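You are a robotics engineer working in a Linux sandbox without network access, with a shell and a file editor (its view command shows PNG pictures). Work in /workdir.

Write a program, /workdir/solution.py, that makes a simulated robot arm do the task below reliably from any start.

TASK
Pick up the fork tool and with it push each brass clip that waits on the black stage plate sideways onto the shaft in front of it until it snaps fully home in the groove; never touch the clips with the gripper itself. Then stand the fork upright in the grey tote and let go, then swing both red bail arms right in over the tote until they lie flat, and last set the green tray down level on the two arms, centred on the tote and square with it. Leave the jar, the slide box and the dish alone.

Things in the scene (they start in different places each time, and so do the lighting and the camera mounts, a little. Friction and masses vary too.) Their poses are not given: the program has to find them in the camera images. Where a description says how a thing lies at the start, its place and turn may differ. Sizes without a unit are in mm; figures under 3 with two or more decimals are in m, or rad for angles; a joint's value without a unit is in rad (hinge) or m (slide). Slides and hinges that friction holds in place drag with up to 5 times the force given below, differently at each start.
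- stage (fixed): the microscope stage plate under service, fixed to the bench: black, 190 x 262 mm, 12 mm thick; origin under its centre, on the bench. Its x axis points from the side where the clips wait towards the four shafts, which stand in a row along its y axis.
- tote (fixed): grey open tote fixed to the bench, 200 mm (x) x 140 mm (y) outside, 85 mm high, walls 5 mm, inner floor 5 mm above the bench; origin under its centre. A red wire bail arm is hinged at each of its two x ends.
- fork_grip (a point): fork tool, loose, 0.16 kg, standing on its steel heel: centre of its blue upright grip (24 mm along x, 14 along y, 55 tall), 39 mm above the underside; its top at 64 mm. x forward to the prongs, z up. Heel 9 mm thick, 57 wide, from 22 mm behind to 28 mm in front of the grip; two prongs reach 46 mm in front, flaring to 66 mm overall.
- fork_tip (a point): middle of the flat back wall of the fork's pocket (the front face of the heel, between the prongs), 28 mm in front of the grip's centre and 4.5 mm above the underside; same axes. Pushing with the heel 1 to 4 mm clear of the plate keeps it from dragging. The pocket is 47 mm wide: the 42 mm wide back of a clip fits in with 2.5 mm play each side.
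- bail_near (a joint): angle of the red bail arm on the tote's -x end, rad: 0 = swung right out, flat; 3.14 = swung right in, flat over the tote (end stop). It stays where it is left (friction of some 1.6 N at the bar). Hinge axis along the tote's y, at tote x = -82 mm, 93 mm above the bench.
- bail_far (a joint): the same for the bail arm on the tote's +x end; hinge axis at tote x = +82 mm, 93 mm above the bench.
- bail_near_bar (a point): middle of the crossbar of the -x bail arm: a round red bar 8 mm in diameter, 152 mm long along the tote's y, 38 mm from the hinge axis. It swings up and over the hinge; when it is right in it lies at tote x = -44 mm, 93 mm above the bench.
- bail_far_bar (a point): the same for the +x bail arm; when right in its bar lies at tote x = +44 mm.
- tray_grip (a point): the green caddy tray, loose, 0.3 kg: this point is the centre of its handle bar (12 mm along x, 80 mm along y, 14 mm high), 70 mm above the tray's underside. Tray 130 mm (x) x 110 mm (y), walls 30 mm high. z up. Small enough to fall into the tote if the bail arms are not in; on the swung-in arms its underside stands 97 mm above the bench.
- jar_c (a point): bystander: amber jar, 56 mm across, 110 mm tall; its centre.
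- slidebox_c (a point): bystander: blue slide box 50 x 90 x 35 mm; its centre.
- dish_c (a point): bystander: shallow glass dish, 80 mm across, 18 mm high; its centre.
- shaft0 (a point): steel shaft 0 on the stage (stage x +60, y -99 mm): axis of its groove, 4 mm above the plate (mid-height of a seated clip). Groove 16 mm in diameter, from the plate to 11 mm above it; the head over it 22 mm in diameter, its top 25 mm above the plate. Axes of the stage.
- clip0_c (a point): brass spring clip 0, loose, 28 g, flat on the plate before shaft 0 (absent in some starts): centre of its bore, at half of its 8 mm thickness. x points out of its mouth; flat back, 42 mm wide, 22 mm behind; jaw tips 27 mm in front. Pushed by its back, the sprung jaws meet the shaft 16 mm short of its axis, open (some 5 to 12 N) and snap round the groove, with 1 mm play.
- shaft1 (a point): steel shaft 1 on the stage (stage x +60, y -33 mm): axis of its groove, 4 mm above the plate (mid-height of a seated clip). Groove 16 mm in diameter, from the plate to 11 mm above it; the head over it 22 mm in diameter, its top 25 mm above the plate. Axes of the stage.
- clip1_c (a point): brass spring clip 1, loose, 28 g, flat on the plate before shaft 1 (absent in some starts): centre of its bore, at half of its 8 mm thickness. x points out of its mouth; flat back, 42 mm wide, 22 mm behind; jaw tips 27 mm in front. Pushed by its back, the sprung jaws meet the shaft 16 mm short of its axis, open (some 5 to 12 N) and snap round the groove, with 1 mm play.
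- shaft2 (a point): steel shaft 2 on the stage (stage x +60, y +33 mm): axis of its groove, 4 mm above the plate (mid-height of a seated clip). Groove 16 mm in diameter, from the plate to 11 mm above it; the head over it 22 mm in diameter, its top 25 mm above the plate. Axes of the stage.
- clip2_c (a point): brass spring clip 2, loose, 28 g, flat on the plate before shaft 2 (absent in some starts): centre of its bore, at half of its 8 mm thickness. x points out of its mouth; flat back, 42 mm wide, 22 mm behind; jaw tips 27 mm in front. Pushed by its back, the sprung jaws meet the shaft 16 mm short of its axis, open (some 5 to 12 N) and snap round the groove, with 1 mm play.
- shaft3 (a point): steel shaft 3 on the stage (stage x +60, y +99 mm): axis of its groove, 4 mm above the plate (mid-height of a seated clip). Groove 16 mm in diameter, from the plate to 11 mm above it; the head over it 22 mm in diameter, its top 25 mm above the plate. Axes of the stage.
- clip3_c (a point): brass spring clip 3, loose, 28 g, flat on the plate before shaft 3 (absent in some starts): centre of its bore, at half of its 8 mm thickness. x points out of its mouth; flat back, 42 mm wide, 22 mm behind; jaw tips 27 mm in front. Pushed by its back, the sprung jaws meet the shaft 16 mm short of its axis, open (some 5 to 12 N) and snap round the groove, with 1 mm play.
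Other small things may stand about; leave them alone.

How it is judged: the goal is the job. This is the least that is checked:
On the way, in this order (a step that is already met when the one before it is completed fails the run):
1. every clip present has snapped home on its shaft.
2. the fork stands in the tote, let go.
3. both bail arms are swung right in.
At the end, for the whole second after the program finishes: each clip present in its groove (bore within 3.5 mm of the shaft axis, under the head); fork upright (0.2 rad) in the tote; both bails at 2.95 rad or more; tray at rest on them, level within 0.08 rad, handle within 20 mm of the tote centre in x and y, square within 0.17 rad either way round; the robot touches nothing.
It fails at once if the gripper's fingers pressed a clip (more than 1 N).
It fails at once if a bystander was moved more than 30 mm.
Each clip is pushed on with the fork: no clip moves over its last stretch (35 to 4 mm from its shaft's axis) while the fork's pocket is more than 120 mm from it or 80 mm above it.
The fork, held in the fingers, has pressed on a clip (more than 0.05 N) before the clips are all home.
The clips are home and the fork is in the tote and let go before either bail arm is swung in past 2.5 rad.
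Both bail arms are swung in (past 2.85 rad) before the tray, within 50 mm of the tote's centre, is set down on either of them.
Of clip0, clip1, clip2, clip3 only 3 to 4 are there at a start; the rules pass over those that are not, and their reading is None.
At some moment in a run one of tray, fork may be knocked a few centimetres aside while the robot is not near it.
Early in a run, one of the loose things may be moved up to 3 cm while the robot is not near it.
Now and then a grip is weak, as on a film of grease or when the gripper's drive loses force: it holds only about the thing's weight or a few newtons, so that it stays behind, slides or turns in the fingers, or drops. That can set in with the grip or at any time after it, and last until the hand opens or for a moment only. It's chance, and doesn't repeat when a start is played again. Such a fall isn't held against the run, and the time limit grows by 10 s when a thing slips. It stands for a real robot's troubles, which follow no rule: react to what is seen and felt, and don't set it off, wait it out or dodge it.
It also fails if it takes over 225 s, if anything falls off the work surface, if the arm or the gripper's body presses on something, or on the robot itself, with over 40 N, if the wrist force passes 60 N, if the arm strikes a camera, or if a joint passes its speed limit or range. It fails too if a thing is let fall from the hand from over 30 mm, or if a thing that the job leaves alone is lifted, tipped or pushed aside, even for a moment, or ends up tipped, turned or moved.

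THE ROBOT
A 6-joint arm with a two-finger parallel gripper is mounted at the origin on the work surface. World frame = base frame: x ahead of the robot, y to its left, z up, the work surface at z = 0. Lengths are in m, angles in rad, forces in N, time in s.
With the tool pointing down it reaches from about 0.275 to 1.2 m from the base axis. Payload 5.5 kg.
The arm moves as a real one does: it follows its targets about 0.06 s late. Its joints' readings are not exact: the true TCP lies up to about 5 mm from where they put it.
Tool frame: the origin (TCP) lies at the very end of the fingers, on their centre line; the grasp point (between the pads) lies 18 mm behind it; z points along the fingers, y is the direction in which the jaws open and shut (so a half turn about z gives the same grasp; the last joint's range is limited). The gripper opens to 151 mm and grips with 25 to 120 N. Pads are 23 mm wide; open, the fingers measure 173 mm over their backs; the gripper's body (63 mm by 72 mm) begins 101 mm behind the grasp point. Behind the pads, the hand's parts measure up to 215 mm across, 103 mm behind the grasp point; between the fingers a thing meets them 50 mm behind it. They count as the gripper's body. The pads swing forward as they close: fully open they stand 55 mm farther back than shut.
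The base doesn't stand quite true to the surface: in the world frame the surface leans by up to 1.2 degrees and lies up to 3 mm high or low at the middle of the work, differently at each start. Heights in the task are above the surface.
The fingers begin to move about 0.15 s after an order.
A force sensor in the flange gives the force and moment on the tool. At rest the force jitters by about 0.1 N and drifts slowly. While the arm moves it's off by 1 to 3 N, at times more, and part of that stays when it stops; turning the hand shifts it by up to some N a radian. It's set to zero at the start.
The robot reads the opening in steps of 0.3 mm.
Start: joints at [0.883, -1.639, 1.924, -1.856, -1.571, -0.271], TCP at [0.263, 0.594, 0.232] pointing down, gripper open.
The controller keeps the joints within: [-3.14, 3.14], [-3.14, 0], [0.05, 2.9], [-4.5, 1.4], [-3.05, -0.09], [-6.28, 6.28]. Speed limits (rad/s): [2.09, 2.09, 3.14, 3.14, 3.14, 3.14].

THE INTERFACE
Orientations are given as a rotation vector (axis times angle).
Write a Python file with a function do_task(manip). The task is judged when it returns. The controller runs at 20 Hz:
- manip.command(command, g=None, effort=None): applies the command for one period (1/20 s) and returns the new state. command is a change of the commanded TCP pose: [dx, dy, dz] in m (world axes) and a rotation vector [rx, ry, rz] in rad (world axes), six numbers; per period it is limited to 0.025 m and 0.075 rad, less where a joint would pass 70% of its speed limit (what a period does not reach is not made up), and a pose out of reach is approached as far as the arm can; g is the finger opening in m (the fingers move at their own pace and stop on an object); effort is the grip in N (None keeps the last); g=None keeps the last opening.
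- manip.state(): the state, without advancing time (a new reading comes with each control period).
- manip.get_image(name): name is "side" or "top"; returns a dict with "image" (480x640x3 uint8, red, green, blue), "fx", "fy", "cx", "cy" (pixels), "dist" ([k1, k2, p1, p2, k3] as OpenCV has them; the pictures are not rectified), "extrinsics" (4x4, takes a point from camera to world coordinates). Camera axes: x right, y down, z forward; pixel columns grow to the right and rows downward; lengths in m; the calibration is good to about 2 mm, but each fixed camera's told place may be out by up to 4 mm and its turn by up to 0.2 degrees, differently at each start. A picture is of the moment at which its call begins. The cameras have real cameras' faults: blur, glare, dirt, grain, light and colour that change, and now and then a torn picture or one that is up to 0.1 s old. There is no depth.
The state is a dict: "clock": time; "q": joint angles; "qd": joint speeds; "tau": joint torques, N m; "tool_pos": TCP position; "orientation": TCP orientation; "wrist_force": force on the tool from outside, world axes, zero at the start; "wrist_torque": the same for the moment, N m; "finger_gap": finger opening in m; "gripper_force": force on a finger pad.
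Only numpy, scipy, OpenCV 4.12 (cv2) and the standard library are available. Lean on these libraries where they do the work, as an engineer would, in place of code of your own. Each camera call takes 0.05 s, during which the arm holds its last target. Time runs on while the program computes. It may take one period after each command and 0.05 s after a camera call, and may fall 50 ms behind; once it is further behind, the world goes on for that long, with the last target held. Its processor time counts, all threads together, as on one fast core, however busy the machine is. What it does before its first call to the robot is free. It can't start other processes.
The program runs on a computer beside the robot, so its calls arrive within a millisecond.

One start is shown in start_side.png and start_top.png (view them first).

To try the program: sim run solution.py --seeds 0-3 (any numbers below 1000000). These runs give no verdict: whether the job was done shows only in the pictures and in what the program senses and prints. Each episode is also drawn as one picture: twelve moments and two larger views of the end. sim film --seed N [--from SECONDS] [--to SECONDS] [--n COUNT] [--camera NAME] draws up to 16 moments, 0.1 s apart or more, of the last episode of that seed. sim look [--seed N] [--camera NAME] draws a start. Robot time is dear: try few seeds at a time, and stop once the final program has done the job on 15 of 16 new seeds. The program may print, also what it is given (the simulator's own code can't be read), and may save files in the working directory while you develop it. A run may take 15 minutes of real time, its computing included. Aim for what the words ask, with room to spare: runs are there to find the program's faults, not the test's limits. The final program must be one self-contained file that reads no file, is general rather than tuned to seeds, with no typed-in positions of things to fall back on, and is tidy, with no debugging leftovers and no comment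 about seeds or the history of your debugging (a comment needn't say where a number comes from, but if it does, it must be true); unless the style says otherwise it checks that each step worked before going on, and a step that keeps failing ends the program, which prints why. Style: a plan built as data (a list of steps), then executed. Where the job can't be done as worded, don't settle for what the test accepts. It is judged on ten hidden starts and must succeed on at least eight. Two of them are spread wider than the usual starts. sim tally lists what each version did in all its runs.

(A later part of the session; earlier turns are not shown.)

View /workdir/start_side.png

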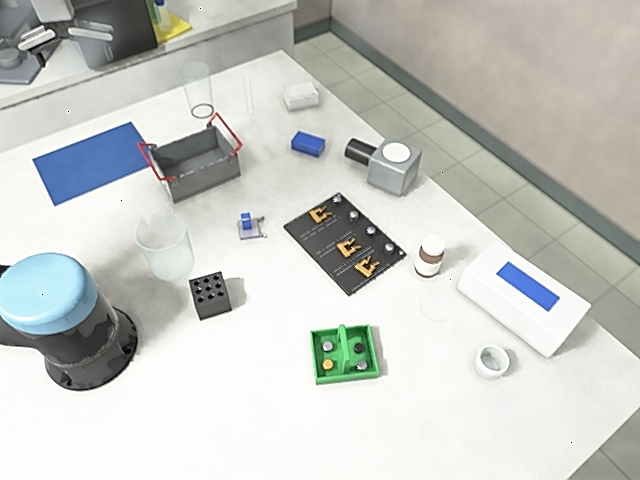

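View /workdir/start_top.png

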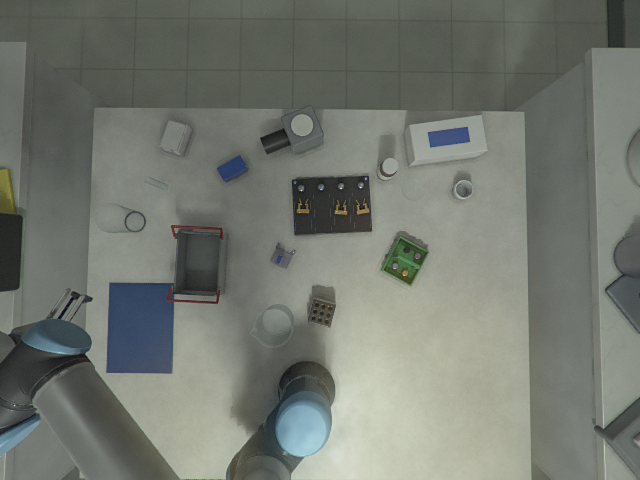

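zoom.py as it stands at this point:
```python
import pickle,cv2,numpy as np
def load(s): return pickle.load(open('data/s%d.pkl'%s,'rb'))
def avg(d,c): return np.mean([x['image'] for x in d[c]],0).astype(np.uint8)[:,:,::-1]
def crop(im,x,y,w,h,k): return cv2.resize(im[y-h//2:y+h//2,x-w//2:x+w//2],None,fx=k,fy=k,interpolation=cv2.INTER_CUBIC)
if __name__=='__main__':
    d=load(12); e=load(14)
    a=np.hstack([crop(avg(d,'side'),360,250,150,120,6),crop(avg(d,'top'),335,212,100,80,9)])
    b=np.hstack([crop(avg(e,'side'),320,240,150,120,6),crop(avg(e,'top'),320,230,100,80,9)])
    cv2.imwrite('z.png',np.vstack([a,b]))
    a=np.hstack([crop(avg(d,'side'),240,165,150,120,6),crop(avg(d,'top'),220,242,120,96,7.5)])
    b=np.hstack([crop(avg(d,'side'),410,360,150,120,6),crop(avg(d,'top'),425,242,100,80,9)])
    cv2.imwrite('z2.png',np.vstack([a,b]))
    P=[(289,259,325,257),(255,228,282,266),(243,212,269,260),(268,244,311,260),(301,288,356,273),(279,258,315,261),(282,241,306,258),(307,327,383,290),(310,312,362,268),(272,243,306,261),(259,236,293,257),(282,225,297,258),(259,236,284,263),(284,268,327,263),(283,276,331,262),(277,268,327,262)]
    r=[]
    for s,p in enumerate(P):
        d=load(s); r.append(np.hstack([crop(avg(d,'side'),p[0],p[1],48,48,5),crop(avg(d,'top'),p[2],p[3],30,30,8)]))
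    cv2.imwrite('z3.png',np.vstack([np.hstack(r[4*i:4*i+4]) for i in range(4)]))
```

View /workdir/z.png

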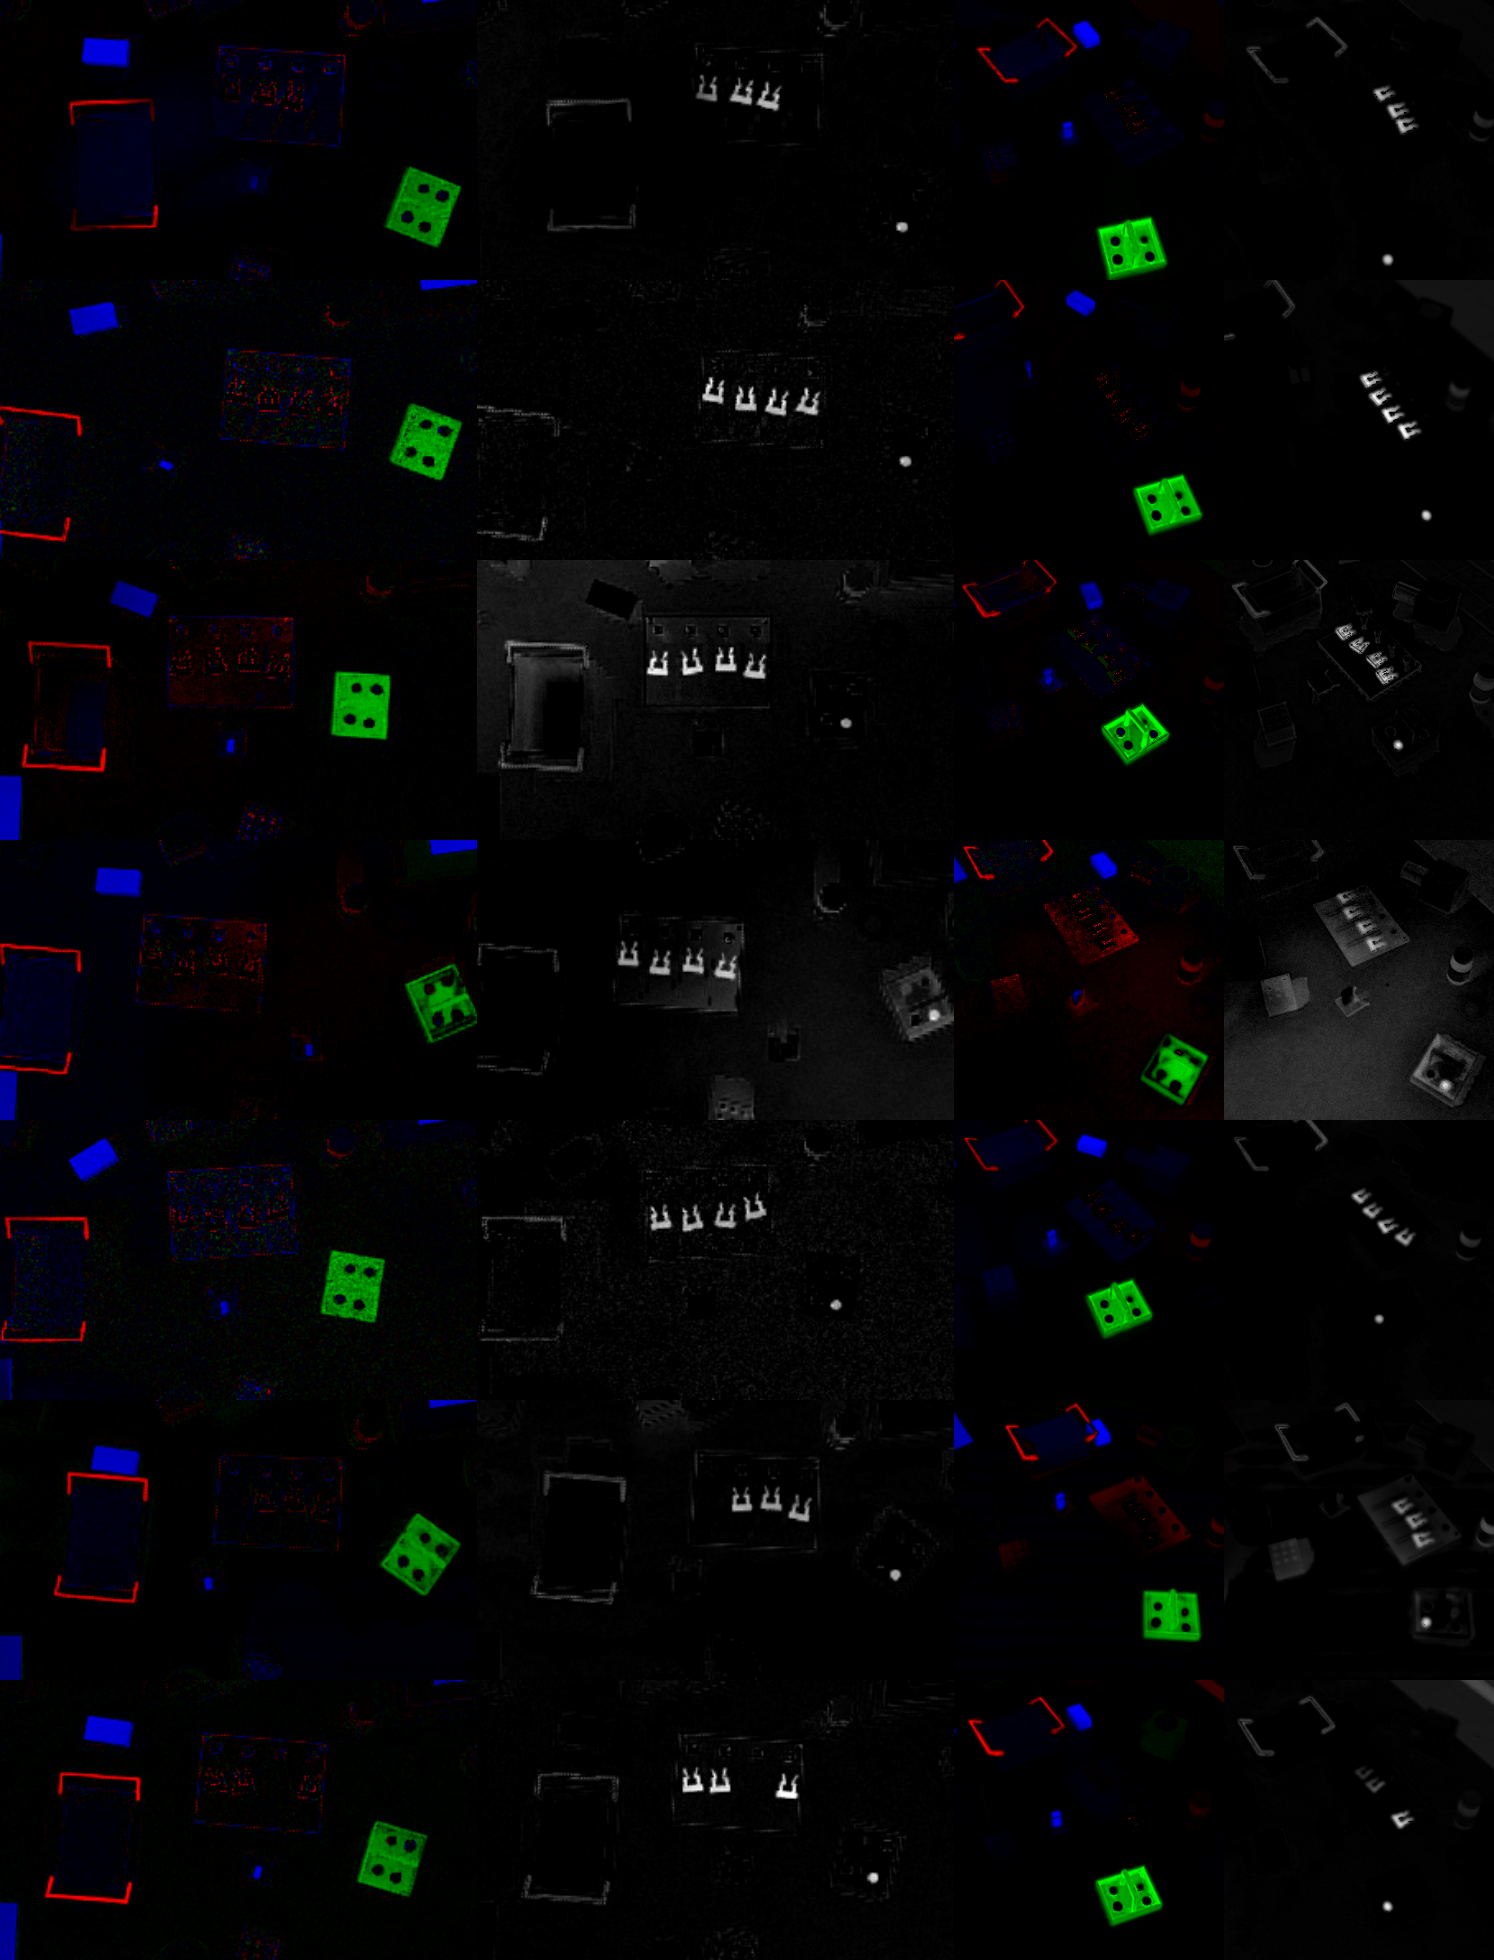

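```bash
cd /workdir; cat > vis.py <<'E'
import cv2
import numpy as np
from scipy.optimize import least_squares, linear_sum_assignment
from scipy.spatial.transform import Rotation

MM = 1e-3

# ---------------------------------------------------------------- geometry

def turn(yaw):
    c, s = np.cos(yaw), np.sin(yaw)
    return np.array([[c, -s, 0.0], [s, c, 0.0], [0.0, 0.0, 1.0]])


def place(pose, points):
    """World coordinates of points given in the frame pose = (x, y, z, yaw)."""
    return np.asarray(points, float) @ turn(pose[3]).T + pose[:3]


def local(pose, points):
    """The inverse of place()."""
    return (np.asarray(points, float) - pose[:3]) @ turn(pose[3])


def wrap(angle, period=2 * np.pi):
    return (angle + period / 2) % period - period / 2


def prism(outline, z0, z1):
    """Corners (m) of an upright prism given in mm."""
    return np.array([(x, y, z) for z in (z0, z1) for x, y in outline]) * MM


def box(x0, x1, half_y, z0, z1):
    return prism([(x0, -half_y), (x1, -half_y), (x1, half_y), (x0, half_y)], z0, z1)


def rod(a, b, radius):
    """Points on a round rod from a to b."""
    axis = (b - a) / np.linalg.norm(b - a)
    u = np.cross(axis, np.eye(3)[np.argmin(np.abs(axis))])
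    u /= np.linalg.norm(u)
    t = np.arange(8)[:, None] * np.pi / 4
    ring = radius * (np.cos(t) * u + np.sin(t) * np.cross(axis, u))
    return np.vstack([a + ring, b + ring])


def both_sides(parts):
    return parts + [p * (1, -1, 1) for p in parts]


# Shapes are lists of convex parts, each with its origin on its underside.
PLATE_TOP = 12 * MM
STAGE = [box(-95, 95, 131, 0, 12)]
SHAFTS = np.array([(60, y, 12) for y in (-99, -33, 33, 99)]) * MM
HEADS = [rod(s + (0, 0, 11 * MM), s + (0, 0, 25 * MM), 11 * MM) for s in SHAFTS]
CLIP = [box(-22, -10, 21, 0, 8)] + both_sides([
    prism([(-10, 10), (8, 10), (8, 18), (-10, 18)], 0, 8),
    prism([(7, 7), (27, 13), (26, 17), (6, 11)], 0, 8)])
GRIP = [box(-12, 12, 7, 9, 64)]
PRONG = [(28, 23.5), (35, 23.5), (46, 29), (44.5, 33), (35, 28.5), (28, 28.5)]
HEEL_OUTLINE = [(-22, 28.5), (-22, -28.5)] + [(x, -y) for x, y in PRONG[::-1]] + PRONG
TRAY = [box(-65, 65, 55, 0, 30), box(-6, 6, 40, 63, 77), box(-3, 3, 40, 0, 63)]
HINGE_X, HINGE_Z, BAIL_ARM, BAR_HALF, BAR_RADIUS = np.array([82, 93, 38, 76, 4]) * MM


def bar_centre(end, angle):
    """Middle of a bail's crossbar in the tote's frame; end is -1 or +1."""
    return np.array([end * (HINGE_X + BAIL_ARM * np.cos(angle)), 0.0,
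                     HINGE_Z + BAIL_ARM * np.sin(angle)])


def bail_shape(end, angle):
    side = np.array([0.0, BAR_HALF, 0.0])
    bar, hinge = bar_centre(end, angle), np.array([end * HINGE_X, 0.0, HINGE_Z])
    return [rod(bar - side, bar + side, BAR_RADIUS)] + both_sides(
        [rod(hinge + side, bar + side, BAR_RADIUS)])


def posed(shape, pose):
    return [place(pose, part) for part in shape]


def arm_capsules(state):
    """The arm as (from, to, radius) capsules, from UR10e kinematics."""
    links = zip(state["q"], (0.1807, 0, 0, 0.17415, 0.11985, 0.11655),
                (0, -0.6127, -0.57155, 0, 0, 0), (np.pi / 2, 0, 0, np.pi / 2, -np.pi / 2, 0))
    axes, points = turn(np.pi), [np.zeros(3)]
    for q, d, a, twist in links:
        points.append(points[-1] + d * axes[:, 2] + a * (axes @ turn(q))[:, 0])
        axes = axes @ turn(q) @ Rotation.from_rotvec([twist, 0, 0]).as_matrix()
    _, shoulder, elbow, wrist1, wrist2, wrist3, flange = points
    out = (wrist2 - wrist1) / np.linalg.norm(wrist2 - wrist1)
    tip, along, across = state["tool_pos"], axes[:, 2], axes[:, 1]
    knuckle = tip - 0.07 * along
    spread = across * (0.015 + state["finger_gap"] / 2)
    return [(points[0], shoulder + (0, 0, 0.05), 0.10),
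            (shoulder + 0.176 * out, elbow + 0.176 * out, 0.09),
            (elbow + 0.04 * out, wrist1 + 0.04 * out, 0.07),
            (wrist1, wrist2, 0.065), (wrist2, wrist3, 0.07),
            (wrist3 - 0.03 * along, flange + 0.03 * along, 0.06), (flange, knuckle - 0.03 * along, 0.05),
            (knuckle - spread, knuckle + spread, 0.04),
            (knuckle - spread, tip - 0.012 * along - 0.6 * spread, 0.02),
            (knuckle + spread, tip - 0.012 * along + 0.6 * spread, 0.02)]


# ---------------------------------------------------------------- vision

def blur(image, sigma):
    return cv2.GaussianBlur(image, (0, 0), sigma, borderType=cv2.BORDER_REPLICATE)


def sample(image, uv):
    uv = uv.astype(np.float32)
    return cv2.remap(image, uv[..., 0], uv[..., 1], cv2.INTER_LINEAR)


class View:
    """A camera's picture as colour cues, with what the arm hides masked out."""

    def __init__(self, shots, shift, capsules):
        info = shots[0]
        self.focal = np.array([info["fx"], info["fy"]])
        self.centre = np.array([info["cx"], info["cy"]])
        self.dist = info["dist"]
        self.axes = info["extrinsics"][:3, :3]
        self.eye = info["extrinsics"][:3, 3] + shift

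        # The mean without each pixel's extremes removes grain and a torn picture.
        stack = np.stack([shot["image"] for shot in shots])
        total = stack.sum(0, dtype=np.float32) - stack.max(0) - stack.min(0)
        self.visible = np.ones(total.shape[:2], np.float32)
        for a, b, radius in capsules:
            balls = np.linspace(a, b, 2 + int(2 * np.linalg.norm(b - a) / radius))
            for (u, v), depth in zip(self.project(balls), (balls - self.eye) @ self.axes[:, 2]):
                if depth > 0.15 and abs(u) + abs(v) < 3000:
                    cv2.circle(self.visible, (int(u), int(v)),
                               int(radius * self.focal[0] / depth), 0.0, -1)
        middle = np.s_[140:380:4, 140:500:4]
        bench = np.median(total[middle][self.visible[middle] > 0], axis=0)
        r, g, b = cv2.split(total / bench)
        value = np.maximum(np.maximum(r, g), b)
        self.cues = {"grey": (r + g + b) / 3,
                     "dark": np.clip(1 - value, 0, 1),
                     "brass": np.minimum(r, 1.3 * g) - b,
                     "blue": (b - np.maximum(r, g)) / (value + 0.3),
                     "red": np.clip((r - g - np.abs(g - b) / 2) / (value + 0.3), 0, 1),
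                     "green": np.clip((g - np.maximum(r, b)) / (value + 0.15), 0, 0.25)}

    def project(self, points):
        p = (points - self.eye) @ self.axes
        x, y = p[..., 0] / p[..., 2], p[..., 1] / p[..., 2]
        k1, k2, p1, p2, k3 = self.dist
        r2 = np.minimum(x * x + y * y, 1.5)
        gain = 1 + r2 * (k1 + r2 * (k2 + r2 * k3))
        return np.stack([x * gain + 2 * p1 * x * y + p2 * (r2 + 2 * x * x),
                         y * gain + 2 * p2 * x * y + p1 * (r2 + 2 * y * y)], -1) * self.focal + self.centre

    def sees(self, points):
        """The share of the points that the arm does not hide."""
        return sample(self.visible, self.project(np.reshape(points, (1, -1, 3)))).mean()


def draw(outlines, size, covers=()):
    """Anti-aliased picture of the convex hulls of 2-D point sets, less those of covers."""
    canvas = np.zeros((4 * size[1], 4 * size[0]), np.uint8)
    for group, ink in ((outlines, 255), (covers, 0)):
        for uv in group:
            hull = cv2.convexHull(np.round((4 * uv + 1.5) * 16).astype(np.int32))
            cv2.fillConvexPoly(canvas, hull, ink, shift=4)
    return cv2.resize(canvas, size, interpolation=cv2.INTER_AREA).astype(np.float32) / 255


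class Plan:
    """A level grid about a frame, on which the cameras' cues are merged."""

    def __init__(self, views, frame, half, cell):
        xs, ys = (np.arange(-h, h, cell) for h in half)
        x, y = np.meshgrid(xs, ys)
        self.frame, self.cell, self.views = frame, cell, views
        self.points = place(frame, np.dstack([x, y, 0 * x]))
        self.pixels = [view.project(self.points) for view in views]

    def merge(self, images):
        weights = [sample(view.visible, uv) for view, uv in zip(self.views, self.pixels)]
        total = sum(w * sample(image, uv) for w, image, uv in zip(weights, images, self.pixels))
        return total / np.maximum(sum(weights), 0.5)

    def cue(self, name):
        return self.merge([view.cues[name] for view in self.views])

    def match(self, image, shape, yaws, margin, soften=0.7, method=cv2.TM_CCOEFF_NORMED):
        """For each cell the best correlation with a shape seen from above, and its yaw."""
        n = int((np.linalg.norm(np.vstack(shape)[:, :2], axis=1).max() + margin) / self.cell)
        padded = cv2.copyMakeBorder(blur(image, soften), n, n, n, n, cv2.BORDER_REPLICATE)
        scores = []
        for yaw in yaws:
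            outlines = [(part @ turn(yaw).T)[:, :2] / self.cell + n for part in shape]
            template = blur(draw(outlines, (2 * n + 1, 2 * n + 1)), soften)
            scores.append(cv2.matchTemplate(padded, template, method))
        return np.max(scores, 0), self.frame[3] + np.asarray(yaws)[np.argmax(scores, 0)]

    def peaks(self, score, count, apart):
        """Indices of the highest cells that lie some way apart."""
        score = score.copy()
        for _ in range(count):
            index = np.unravel_index(np.argmax(score), score.shape)
            yield index
            score[np.linalg.norm(self.points - self.points[index], axis=-1) < apart] = -np.inf


class Silhouette:
    """Compares the outline of a model with a colour cue, whatever the cue's contrast."""

    def __init__(self, views, cue, around, margin=8, covers=(), soften=0.8, background=4.0):
        self.soften, self.background, self.patches = soften, background, []
        points = np.vstack(around)
        for view in views:
            if view.sees(points) < 0.6:
                continue
            uv = view.project(points)
            lo = np.maximum(uv.min(0).astype(int) - margin, 0)
            hi = np.minimum(uv.max(0).astype(int) + margin + 1, view.visible.shape[::-1])
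            window = np.s_[lo[1]:hi[1], lo[0]:hi[0]]
            weight = view.visible[window]
            self.patches.append((view, lo, weight, [view.project(c) - lo for c in covers],
                                 self.normalised(view.cues[cue][window], weight)))

    def normalised(self, image, weight):
        fine, coarse = (blur(image * weight, s) / (blur(weight, s) + 1e-3)
                        for s in (self.soften, self.background))
        band = ((fine - coarse) * weight).ravel().astype(float)
        return band / (np.linalg.norm(band) + 1e-9)

    def residual(self, parts):
        cuts, points, out = np.cumsum([len(p) for p in parts])[:-1], np.vstack(parts), []
        for view, lo, weight, covers, seen in self.patches:
            drawn = draw(np.split(view.project(points) - lo, cuts), weight.shape[::-1], covers)
            out.append(self.normalised(blur(drawn, 0.6), weight) - seen)
        return np.concatenate(out)

    def score(self, parts):
        """Mean correlation over the cameras: 1 is a perfect match."""
        if not self.patches:
            return 0.0
        return 1 - np.sum(self.residual(parts) ** 2) / (2 * len(self.patches))

    def fit(self, model, start, steps):
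        """Best parameters of model() near start, and their score; a zero step holds one."""
        start, basis = np.array(start, float), np.diag(steps)[np.flatnonzero(steps)]
        if not self.patches:
            return start, 0.0

        def residual(x):
            return np.r_[self.residual(model(start + x @ basis)), 0.004 * x]

        def jacobian(x):
            return np.column_stack([residual(x + e / 2) - residual(x - e / 2) for e in np.eye(len(x))])

        x = least_squares(residual, np.zeros(len(basis)), jacobian, method="lm", x_scale=1.0,
                          ftol=1e-3, xtol=1e-2, max_nfev=12).x
        best = start + x @ basis
        return best, self.score(model(best))


def reach_plan(views, z, cell):
    """The bench in front of the robot, at height z."""
    return Plan(views, np.array([0.55, 0.0, z, 0.0]), (0.40, 0.68), cell)


def find_stage(views):
    """The stage's pose as each camera sees it, and the lower of their scores."""
    plan = reach_plan(views, PLATE_TOP, 6 * MM)
    score, yaw = plan.match(plan.cue("dark"), STAGE, np.radians(np.arange(-90, 90, 5)), 0.0)
    brass = plan.cue("brass")
    brass = cv2.blur(np.clip(brass - blur(brass, 5), 0, None) ** 2, (25, 25))
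    index = np.unravel_index(np.argmax(score * brass ** 0.25), score.shape)
    guess = np.r_[plan.points[index][:2], 0.0, yaw[index]]
    fits = []
    for view in views:
        pose = guess
        for soften, background in ((2.0, 8.0), (0.8, 2.5)):
            outline = Silhouette([view], "dark", posed(STAGE, pose), 10, (), soften, background)
            pose, quality = outline.fit(lambda p: posed(STAGE, p), pose, [MM, MM, 0, 0.008])
        fits.append((pose, quality))
    poses = np.array([pose for pose, _ in fits])

    def shine(half_turn):
        return sum(sample(blur(view.cues["grey"], 1.5), view.project(
            place(pose + (0, 0, 0, half_turn), SHAFTS + (0, 0, 25 * MM))[None])).sum()
            for view, pose in zip(views, poses))

    poses[:, 3] = wrap(poses[0, 3] + max((0, np.pi), key=shine)) + poses[:, 3] - poses[0, 3]
    return poses, min(quality for _, quality in fits)


def find_clips(views, stage):
    """{shaft number: (x, y, z, yaw) of its clip in the stage's frame}."""
    plan = Plan(views, stage + (0, 0, 18 * MM, 0), (0.11, 0.145), 2 * MM)
    brass = plan.cue("brass")
    score, yaw = plan.match(brass - blur(brass, 15), CLIP, np.arange(-0.9, 0.91, 0.15), 0.0,
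                            soften=1.0, method=cv2.TM_CCOEFF)
    clips = []
    for index in plan.peaks(score, len(SHAFTS), 35 * MM):
        guess = np.r_[plan.points[index][:2], stage[2] + PLATE_TOP, yaw[index]]
        outline = Silhouette(views, "brass", posed(CLIP, guess), 3, posed(HEADS, stage), 1.0)
        pose, quality = outline.fit(lambda p: posed(CLIP, p), guess, [MM, MM, 0, 0.05])
        DBG.append((round(quality,2), round(float(score[index]/score.max()),2)))
        if quality > 0.5 and score[index] > 0.2 * score.max():
            clips.append(np.r_[local(stage, pose[:3]), pose[3] - stage[3]])
    if not clips:
        return {}
    rows, lanes = linear_sum_assignment((np.array(clips)[:, 1:2] - SHAFTS[:, 1]) ** 2)
    return {int(lane): clips[row] for row, lane in zip(rows, lanes)}


def heel_edge_scores(view, poses):
    """How well the picture's edges follow the fork's heel and prongs at each pose."""
    corners = prism(HEEL_OUTLINE, 9, 9)[:len(HEEL_OUTLINE)]
    ends = np.roll(corners, -1, 0)
    pieces = [np.linspace(a, b, 1 + max(1, round(np.linalg.norm(b - a) / (4 * MM))))
              for a, b in zip(corners, ends)]
    tails, heads = (np.vstack([piece[part] for piece in pieces]) for part in (np.s_[:-1], np.s_[1:]))
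    a, b = (view.project(np.array([place(pose, p) for pose in poses])) for p in (tails, heads))
    along = (b - a) / np.linalg.norm(b - a, axis=-1, keepdims=True)
    middle = (a + b) / 2
    grey = blur(view.cues["grey"], 0.6)
    gx, gy = cv2.Sobel(grey, -1, 1, 0), cv2.Sobel(grey, -1, 0, 1)
    size = np.hypot(gx, gy)
    floor = np.mean(sample(size, middle)) ** 2
    cos2, sin2 = (blur(t / (size ** 2 + floor), 0.6) * view.visible
                  for t in (gy * gy - gx * gx, -2 * gx * gy))
    weight = np.where(tails[:, 0] + heads[:, 0] > 57 * MM, 2.0, 1.0)
    agreement = (sample(cos2, middle) * (along[..., 0] ** 2 - along[..., 1] ** 2)
                 + sample(sin2, middle) * 2 * along[..., 0] * along[..., 1])
    return agreement @ weight / weight.sum()


def find_fork(views, near=None):
    """Pose and score of the standing fork: its blue grip gives the place, its heel the turn."""
    plan = (reach_plan(views, 45 * MM, 4 * MM) if near is None else
            Plan(views, near + (0, 0, 45 * MM, 0), (0.08, 0.08), 2 * MM))
    spots = [cv2.morphologyEx(blur(v.cues["blue"], 1.5), cv2.MORPH_TOPHAT, np.ones((13, 13)))
             for v in views]
    small_blue = plan.merge([np.sqrt(s) for s in spots])
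    best = (None, 0.0)
    for index in plan.peaks(small_blue, 3 if near is None else 1, 0.04):
        guess = np.r_[plan.points[index] - (0, 0, 45 * MM), 0.0]
        outline = Silhouette(views, "blue", posed(GRIP, guess), 8, (), 1.0)
        if not outline.patches:
            continue
        steps = [MM, MM, MM * (len(outline.patches) > 1), 0.1]
        guess, _ = outline.fit(lambda p: posed(GRIP, p), guess, steps)
        yaws = np.radians(np.arange(0, 360, 3))
        nudges = np.array([(x, y, 0, 0) for x in (-1.5, 0, 1.5) for y in (-1.5, 0, 1.5)]) * MM
        poses = np.array([np.r_[guess[:3], yaw] + nudges for yaw in yaws])
        edges = np.mean([heel_edge_scores(patch[0], poses.reshape(-1, 4)).reshape(len(yaws), -1).max(1)
                         for patch in outline.patches], 0)
        grip = np.tile(np.repeat([outline.score(posed(GRIP, np.r_[guess[:3], yaw])) for yaw in yaws[1:60:3]], 3), 2)
        total = edges + grip
        k=np.argmax(total)
        DBG.append((round(edges[k],2),round(grip[k],2),'margin',round(total[k]-total[np.abs(wrap(yaws-yaws[k]))>.5].max(),2)))
        if total.max() > best[1]:
            best = (np.r_[guess[:3], wrap(yaws[np.argmax(total)])], total.max())
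    return best


def tote_model(p):
    return posed(bail_shape(-1, p[4]) + bail_shape(1, p[5]), p)


def find_tote(views):
    """The tote's pose from its two bails, their angles, and the score."""
    guess = np.array([0, 0, 0, 0, 0.7, 0.7])
    plan = reach_plan(views, bar_centre(1, guess[4])[2], 6 * MM)
    red = plan.merge([cv2.morphologyEx(v.cues["red"], cv2.MORPH_TOPHAT, np.ones((7, 7))) for v in views])
    score, yaw = plan.match(red, tote_model(guess), np.radians(np.arange(-90, 90, 6)), 0.0, 1.3, cv2.TM_CCOEFF)
    index = np.unravel_index(np.argmax(score), score.shape)
    guess[:4] = *plan.points[index][:2], 0.0, yaw[index]
    for soften in (2.5, 0.8):
        outline = Silhouette(views, "red", tote_model(guess), 10, (), soften, 4 * soften)
        guess, quality = outline.fit(tote_model, guess, [MM, MM, MM, 0.01, 0.04, 0.04])
    return guess[:4], {-1: guess[4], 1: guess[5]}, quality


def find_tray(views, z=0.0):
    """Pose and score of the tray standing level at about height z."""
    plan = reach_plan(views, z + 20 * MM, 6 * MM)
    score, yaw = plan.match(plan.cue("green"), TRAY, np.radians(np.arange(-90, 90, 10)), 0.01, 1.0, cv2.TM_CCOEFF)
    index = np.unravel_index(np.argmax(score), score.shape)
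    fits = []
    for quarter in (0, np.pi / 2):
        pose = np.r_[plan.points[index][:2], z, yaw[index] + quarter]
        outline = Silhouette(views, "green", posed(TRAY, pose), 14, (), 1.5, 6.0)
        fits.append(outline.fit(lambda p: posed(TRAY, p), pose, [MM, MM, MM * (len(outline.patches) > 1), 0.02]))
    DBG.append([round(f[1],2) for f in fits])
    return max(fits, key=lambda fit: fit[1])
DBG=[]
E
cat > tv.py <<'E'
import sys,time,pickle
from vis import *
import vis
cv2.setNumThreads(1)
np.set_printoptions(precision=3,suppress=True,linewidth=200)
def ov(view,im,parts,pad=10,size=240,hull=True):
    uv=view.project(np.vstack(parts)); c=(uv.min(0)+uv.max(0))/2; h=(np.ptp(uv,axis=0).max()/2+pad); k=size/2/h
    M=np.array([[k,0,size/2-k*c[0]],[0,k,size/2-k*c[1]]]); o=cv2.warpAffine(im,M,(size,size),flags=cv2.INTER_CUBIC)
    for p in parts:
        q=((view.project(p)-c)*k+size/2)*16; q=q.astype(np.int32)
        cv2.polylines(o,[cv2.convexHull(q) if hull else q],True,(255,255,0),1,cv2.LINE_AA,4)
    return o
if __name__=='__main__':
  rows=[]
  for s in range(int(sys.argv[1]),int(sys.argv[2])):
    d=pickle.load(open('data/s%d.pkl'%s,'rb')); T=[time.process_time()]
    tick=lambda:T.append(time.process_time())
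    V=[View(d[c][:5],0,arm_capsules(d['state'])) for c in ('top','side')]; tick()
    poses,q=find_stage(V); tick()
    st=np.array([.65,.35])@poses
    for v,p in zip(V,poses): v.eye=v.eye+(st-p)[:3]
    print(s,'stage',st,round(q,2),(poses[0]-poses[1])*1e3)
    cl=find_clips(V,st); tick(); print('  clips',{k:((c-np.r_[SHAFTS[k],0])*[1e3,1e3,0,1])[[0,1,3]].round(2).tolist() for k,c in cl.items()},*vis.DBG); vis.DBG.clear()
    fk,q=find_fork(V); tick(); print('  fork',fk,round(q,2),[[str(x) for x in y] for y in vis.DBG]); vis.DBG.clear()
    to,an,q=find_tote(V); tick(); print('  tote',to,np.array(list(an.values())),round(q,2))
    tr,q=find_tray(V); tick(); print('  tray',tr,np.array(vis.DBG),np.diff(T)); vis.DBG.clear()
    row=[]
    for v,c in zip(V,('top','side')):
        im=np.mean([x['image'] for x in d[c]],0).astype(np.uint8)[:,:,::-1].copy()
        row+=[ov(v,im,posed(STAGE+HEADS+sum([posed(CLIP,c) for c in cl.values()],[]),st),3),
          ov(v,im,posed([prism(HEEL_OUTLINE,9,9)[:14],GRIP[0][4:]],fk),6,hull=False),
          ov(v,im,tote_model(np.r_[to,an[-1],an[1]])+posed([box(-100,100,70,85,85)],to),3),ov(v,im,posed(TRAY[:2],tr),4)]
    rows.append(np.hstack(row))
  cv2.imwrite(sys.argv[3],np.vstack(rows))
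E
export OMP_NUM_THREADS=1; python3 tv.py 0 8 z.png | sed 's/np.float64//g'; python3 tv.py 8 16 z2.png| sed 's/np.float64//g'
```

```text
0 stage [ 0.629 -0.114  0.    -0.079] 0.47 [ 6.912  2.453  0.    -3.085]
  clips {1: [-60.63, 6.23, -0.19], 2: [-53.73, -3.58, -0.14], 3: [-53.73, 2.45, -0.02]} ((0.86), 1.0) ((0.86), 0.95) ((0.87), 0.78) ((0.22), 0.23)
  fork [ 0.384 -0.366 -0.009 -1.99 ] 0.63 [['0.06', '0.26', 'margin', '0.03'], ['0.23', '0.26', 'margin', '0.09'], ['0.22', '0.41', 'margin', '0.05']]
  tote [0.489 0.201 0.005 0.035] [0.553 0.354] 0.91
  tray [ 0.404 -0.4    0.002 -0.386] [[0.74 0.26]] [0.073 0.25  0.083 0.565 0.411 0.266]
1 stage [ 0.619 -0.051  0.     0.073] 0.42 [-1.414 12.016  0.    -6.271]
  clips {0: [-66.35, 1.1, -0.04], 1: [-61.21, -3.8, 0.02], 2: [-66.49, 5.42, -0.02]} ((0.89), 1.0) ((0.89), 0.98) ((0.91), 0.97) ((0.25), 0.23)
  fork [0.426 0.089 0.003 0.733] 1.31 [['0.38', '0.93', 'margin', '0.25'], ['0.09', '0.25', 'margin', '0.06'], ['0.05', '0.34', 'margin', '0.02']]
  tote [0.501 0.251 0.002 0.121] [0.514 0.095] 0.94
  tray [ 0.518 -0.392  0.003  0.494] [[0.8  0.33]] [0.046 0.179 0.097 0.359 0.34  0.221]
2 stage [ 0.587 -0.127  0.    -0.066] 0.43 [ 1.326 -2.161  0.     0.053]
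  clips {1: [-66.48, 4.04, -0.15], 2: [-63.31, 4.77, 0.07], 0: [-59.67, 4.45, -0.19], 3: [-51.48, 4.68, -0.13]} ((0.91), 1.0) ((0.89), 0.95) ((0.92), 0.94) ((0.85), 0.9)
  fork [ 0.448  0.115 -0.     1.152] 1.2 [['0.06', '0.28', 'margin', '0.01'], ['0.29', '0.9', 'margin', '0.15'], ['0.07', '0.26', 'margin', '0.02']]
  tote [ 0.431  0.359  0.005 -0.101] [0.189 0.649] 0.95
  tray [ 0.502 -0.417 -0.001 -0.348] [[0.75 0.29]] [0.035 0.349 0.128 0.55  0.432 0.207]
3 stage [0.597 0.015 0.    0.013] 0.33 [ 2.209  2.205  0.    -5.093]
  clips {1: [-57.03, -2.47, 0.02], 0: [-70.22, 2.17, -0.12], 3: [-66.46, 4.52, -0.1], 2: [-63.22, 2.6, 0.24]} ((0.85), 1.0) ((0.84), 0.98) ((0.83), 0.98) ((0.85), 0.96)
  fork [0.425 0.01  0.001 0.   ] 1.04 [['0.07', '0.23', 'margin', '0.05'], ['0.06', '0.2', 'margin', '0.02'], ['0.32', '0.72', 'margin', '0.16']]
  tote [ 0.496  0.326 -0.002 -0.028] [0.103 0.56 ] 0.91
  tray [ 0.512 -0.253  0.002 -0.049] [[0.79 0.35]] [0.041 0.351 0.075 0.405 0.332 0.21 ]
4 stage [ 0.581  0.069  0.    -0.067] 0.58 [ 0.486 -1.848  0.    -6.653]
  clips {0: [-60.56, 0.22, -0.1], 1: [-54.61, 2.35, -0.01], 2: [-64.51, 5.02, -0.04], 3: [-52.19, 6.32, 0.03]} ((0.87), 1.0) ((0.86), 0.99) ((0.86), 0.97) ((0.88), 0.93)
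  fork [ 0.405 -0.154  0.007  0.   ] 1.12 [['0.36', '0.76', 'margin', '0.24'], ['0.2', '0.46', 'margin', '0.01'], ['0.25', '0.3', 'margin', '0.1']]
  tote [ 0.479  0.384 -0.001 -0.076] [0.442 0.43 ] 0.94
  tray [ 0.504 -0.427  0.007  0.407] [[0.53 0.18]] [0.037 0.19  0.092 0.498 0.36  0.386]
5 stage [ 0.611 -0.057  0.    -0.041] 0.5 [-0.48   0.084  0.    -2.37 ]
  clips {1: [-71.58, 8.36, -0.13], 0: [-71.24, 0.86, -0.21], 3: [-64.37, 3.05, -0.16]} ((0.93), 1.0) ((0.93), 0.96) ((0.88), 0.91) ((0.26), 0.22)
  fork [ 0.434 -0.018 -0.002 -0.785] 1.29 [['0.1', '0.28', 'margin', '0.08'], ['0.39', '0.9', 'margin', '0.27'], ['0.23', '0.23', 'margin', '0.0']]
  tote [0.474 0.36  0.006 0.05 ] [0.08  0.394] 0.91
  tray [ 0.434 -0.38  -0.004 -0.036] [[0.76 0.32]] [0.055 0.287 0.123 0.565 0.51  0.254]
6 stage [ 0.646  0.037  0.    -0.017] 0.59 [-4.081 -3.957  0.     4.407]
  clips {1: [-58.54, -2.67, 0.16], 2: [-73.73, 7.12, 0.13], 3: [-72.36, -1.02, -0.02]} ((0.92), 1.0) ((0.85), 0.93) ((0.83), 0.87) ((0.22), 0.22)
  fork [ 0.456 -0.005  0.002  0.157] 1.21 [['0.31', '0.9', 'margin', '0.21'], ['0.16', '0.56', 'margin', '0.05'], ['0.24', '0.28', 'margin', '0.07']]
  tote [ 0.412  0.334  0.007 -0.018] [0.512 0.259] 0.94
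  tray [ 0.394 -0.319  0.006  0.226] [[0.73 0.2 ]] [0.038 0.202 0.144 0.507 0.398 0.224]
7 stage [ 0.57  -0.069  0.    -0.045] 0.48 [ 1.577 -2.626  0.     4.321]
  clips {3: [-49.18, 5.24, 0.27], 2: [-66.11, 0.88, 0.04], 0: [-65.39, 5.44, 0.14]} ((0.84), 1.0) ((0.86), 1.0) ((0.87), 0.81) ((0.18), 0.24)
  fork [ 0.349 -0.235 -0.001 -0.262] 1.23 [['0.35', '0.88', 'margin', '0.13'], ['0.22', '0.35', 'margin', '0.1'], ['0.14', '0.2', 'margin', '0.03']]
  tote [0.513 0.173 0.004 0.007] [0.404 0.356] 0.94
  tray [ 0.402 -0.408 -0.003 -0.439] [[0.76 0.22]] [0.05  0.339 0.154 0.543 0.499 0.248]
8 stage [0.545 0.008 0.    0.044] 0.61 [ 2.89   5.956  0.    -1.752]
  clips {2: [-69.46, -2.91, -0.02], 3: [-67.99, 1.71, 0.07], 0: [-53.77, -0.29, -0.04]} ((0.92), 1.0) ((0.92), 0.91) ((0.93), 0.91) ((0.28), 0.22)
  fork [ 0.411 -0.198  0.01  -0.681] 1.15 [['0.15', '0.19', 'margin', '0.03'], ['0.3', '0.85', 'margin', '0.19'], ['0.17', '0.41', 'margin', '0.02']]
  tote [ 0.457  0.308  0.    -0.015] [0.493 0.163] 0.97
  tray [ 0.466 -0.353  0.008 -0.344] [[0.74 0.24]] [0.049 0.231 0.107 0.408 0.412 0.177]
9 stage [ 0.644 -0.013  0.     0.043] 0.38 [10.724  1.862  0.    -0.081]
  clips {1: [-71.91, 2.3, -0.17], 3: [-65.92, 4.94, 0.09], 2: [-72.77, 6.28, 0.14], 0: [-56.58, 7.94, 0.2]} ((0.85), 1.0) ((0.88), 0.98) ((0.85), 0.98) ((0.88), 0.96)
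  fork [ 0.741  0.303 -0.022 -0.733] 0.69 [['0.1', '0.28', 'margin', '0.09'], ['0.24', '0.46', 'margin', '0.1'], ['0.2', '0.48', 'margin', '0.07']]
  tote [ 0.51   0.348 -0.002 -0.037] [0.543 0.4  ] 0.93
  tray [ 0.483 -0.256  0.009 -0.199] [[0.77 0.33]] [0.038 0.196 0.101 0.4   0.358 0.256]
10 stage [ 0.606 -0.02   0.    -0.062] 0.51 [ 1.903 -5.779  0.     0.265]
  clips {0: [-61.62, -3.25, 0.16], 3: [-71.13, 4.45, 0.17], 2: [-60.97, 5.04, 0.17], 1: [-63.99, 6.76, -0.05]} ((0.94), 1.0) ((0.86), 0.93) ((0.88), 0.93) ((0.89), 0.91)
  fork [ 0.426  0.047  0.003 -0.367] 1.18 [['0.11', '0.17', 'margin', '0.02'], ['0.31', '0.87', 'margin', '0.23'], ['0.08', '0.17', 'margin', '0.08']]
  tote [0.516 0.277 0.005 0.039] [0.236 0.205] 0.94
  tray [ 0.493 -0.263  0.003 -0.205] [[0.77 0.33]] [0.037 0.223 0.107 0.44  0.449 0.299]
11 stage [ 0.622 -0.091  0.    -0.07 ] 0.66 [-4.176 -0.642  0.    -2.825]
  clips {2: [-60.41, -1.78, 0.12], 0: [-71.53, 6.07, -0.16], 1: [-53.85, 1.95, 0.01]} ((0.89), 1.0) ((0.92), 0.98) ((0.89), 0.96) ((0.26), 0.23)
  fork [ 0.451  0.054 -0.003  0.105] 1.32 [['0.37', '0.95', 'margin', '0.24'], ['0.16', '0.2', 'margin', '0.03'], ['0.12', '0.34', 'margin', '0.1']]
  tote [ 0.541  0.256 -0.001 -0.095] [0.407 0.325] 0.95
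  tray [ 0.508 -0.381  0.003 -0.635] [[0.75 0.25]] [0.035 0.196 0.092 0.376 0.462 0.223]
12 stage [ 0.614 -0.098  0.    -0.05 ] 0.51 [  3.925  -0.977   0.    -13.536]
  clips {0: [-65.15, -3.84, -0.14], 1: [-52.55, 3.24, 0.05], 2: [-70.13, -3.92, 0.01], 3: [-62.97, 3.63, -0.11]} ((0.86), 1.0) ((0.83), 0.97) ((0.82), 0.96) ((0.85), 0.96)
  fork [ 0.429  0.072 -0.003  0.838] 1.22 [['0.27', '0.95', 'margin', '0.16'], ['0.15', '0.23', 'margin', '0.07'], ['0.12', '0.21', 'margin', '0.02']]
  tote [ 0.507  0.278 -0.006 -0.068] [0.518 0.531] 0.91
  tray [ 0.513 -0.404  0.009 -0.064] [[0.77 0.32]] [0.033 0.272 0.141 0.548 0.57  0.367]
13 stage [ 0.625  0.009  0.    -0.042] 0.39 [6.761 3.834 0.    4.474]
  clips {2: [-71.22, 2.68, -0.01], 3: [-61.28, -0.09, -0.01], 1: [-53.22, 9.06, 0.16], 0: [-70.83, 8.73, -0.2]} ((0.81), 1.0) ((0.83), 0.96) ((0.84), 0.93) ((0.84), 0.91)
  fork [ 0.432 -0.064  0.007  0.995] 1.2 [['0.28', '0.92', 'margin', '0.1'], ['0.1', '0.28', 'margin', '0.01'], ['0.17', '0.44', 'margin', '0.02']]
  tote [ 0.526  0.256  0.004 -0.102] [0.331 0.404] 0.94
  tray [ 0.543 -0.269  0.004 -0.354] [[0.77 0.33]] [0.043 0.276 0.135 0.495 0.49  0.246]
14 stage [ 0.606 -0.035  0.     0.061] 0.46 [-1.464  5.058  0.     1.655]
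  clips {0: [-57.79, 1.88, 0.12], 1: [-61.5, 2.33, -0.2], 2: [-57.35, 3.66, 0.01], 3: [-66.79, 2.78, -0.08]} ((0.89), 1.0) ((0.9), 0.96) ((0.89), 0.91) ((0.9), 0.89)
  fork [ 0.413 -0.082 -0.    -0.995] 1.31 [['0.1', '0.3', 'margin', '0.04'], ['0.4', '0.92', 'margin', '0.22'], ['0.08', '0.19', 'margin', '0.09']]
  tote [ 0.531  0.27  -0.005  0.117] [0.513 0.7  ] 0.96
  tray [ 0.501 -0.284  0.004  0.418] [[0.77 0.31]] [0.028 0.205 0.126 0.404 0.306 0.198]
15 stage [ 0.603 -0.051  0.    -0.075] 0.59 [4.199 4.468 0.    7.658]
  clips {0: [-59.33, -3.85, -0.04], 2: [-59.32, 5.33, 0.2], 3: [-63.25, -2.4, 0.21]} ((0.94), 1.0) ((0.9), 0.67) ((0.83), 0.63) ((0.23), 0.25)
  fork [ 0.42  -0.048  0.002 -0.367] 1.22 [['0.28', '0.94', 'margin', '0.11'], ['0.14', '0.31', 'margin', '0.04'], ['0.19', '0.32', 'margin', '0.05']]
  tote [ 0.481  0.267  0.005 -0.063] [0.559 0.186] 0.95
  tray [ 0.451 -0.32  -0.001 -0.285] [[0.75 0.24]] [0.034 0.191 0.123 0.364 0.387 0.101]
```

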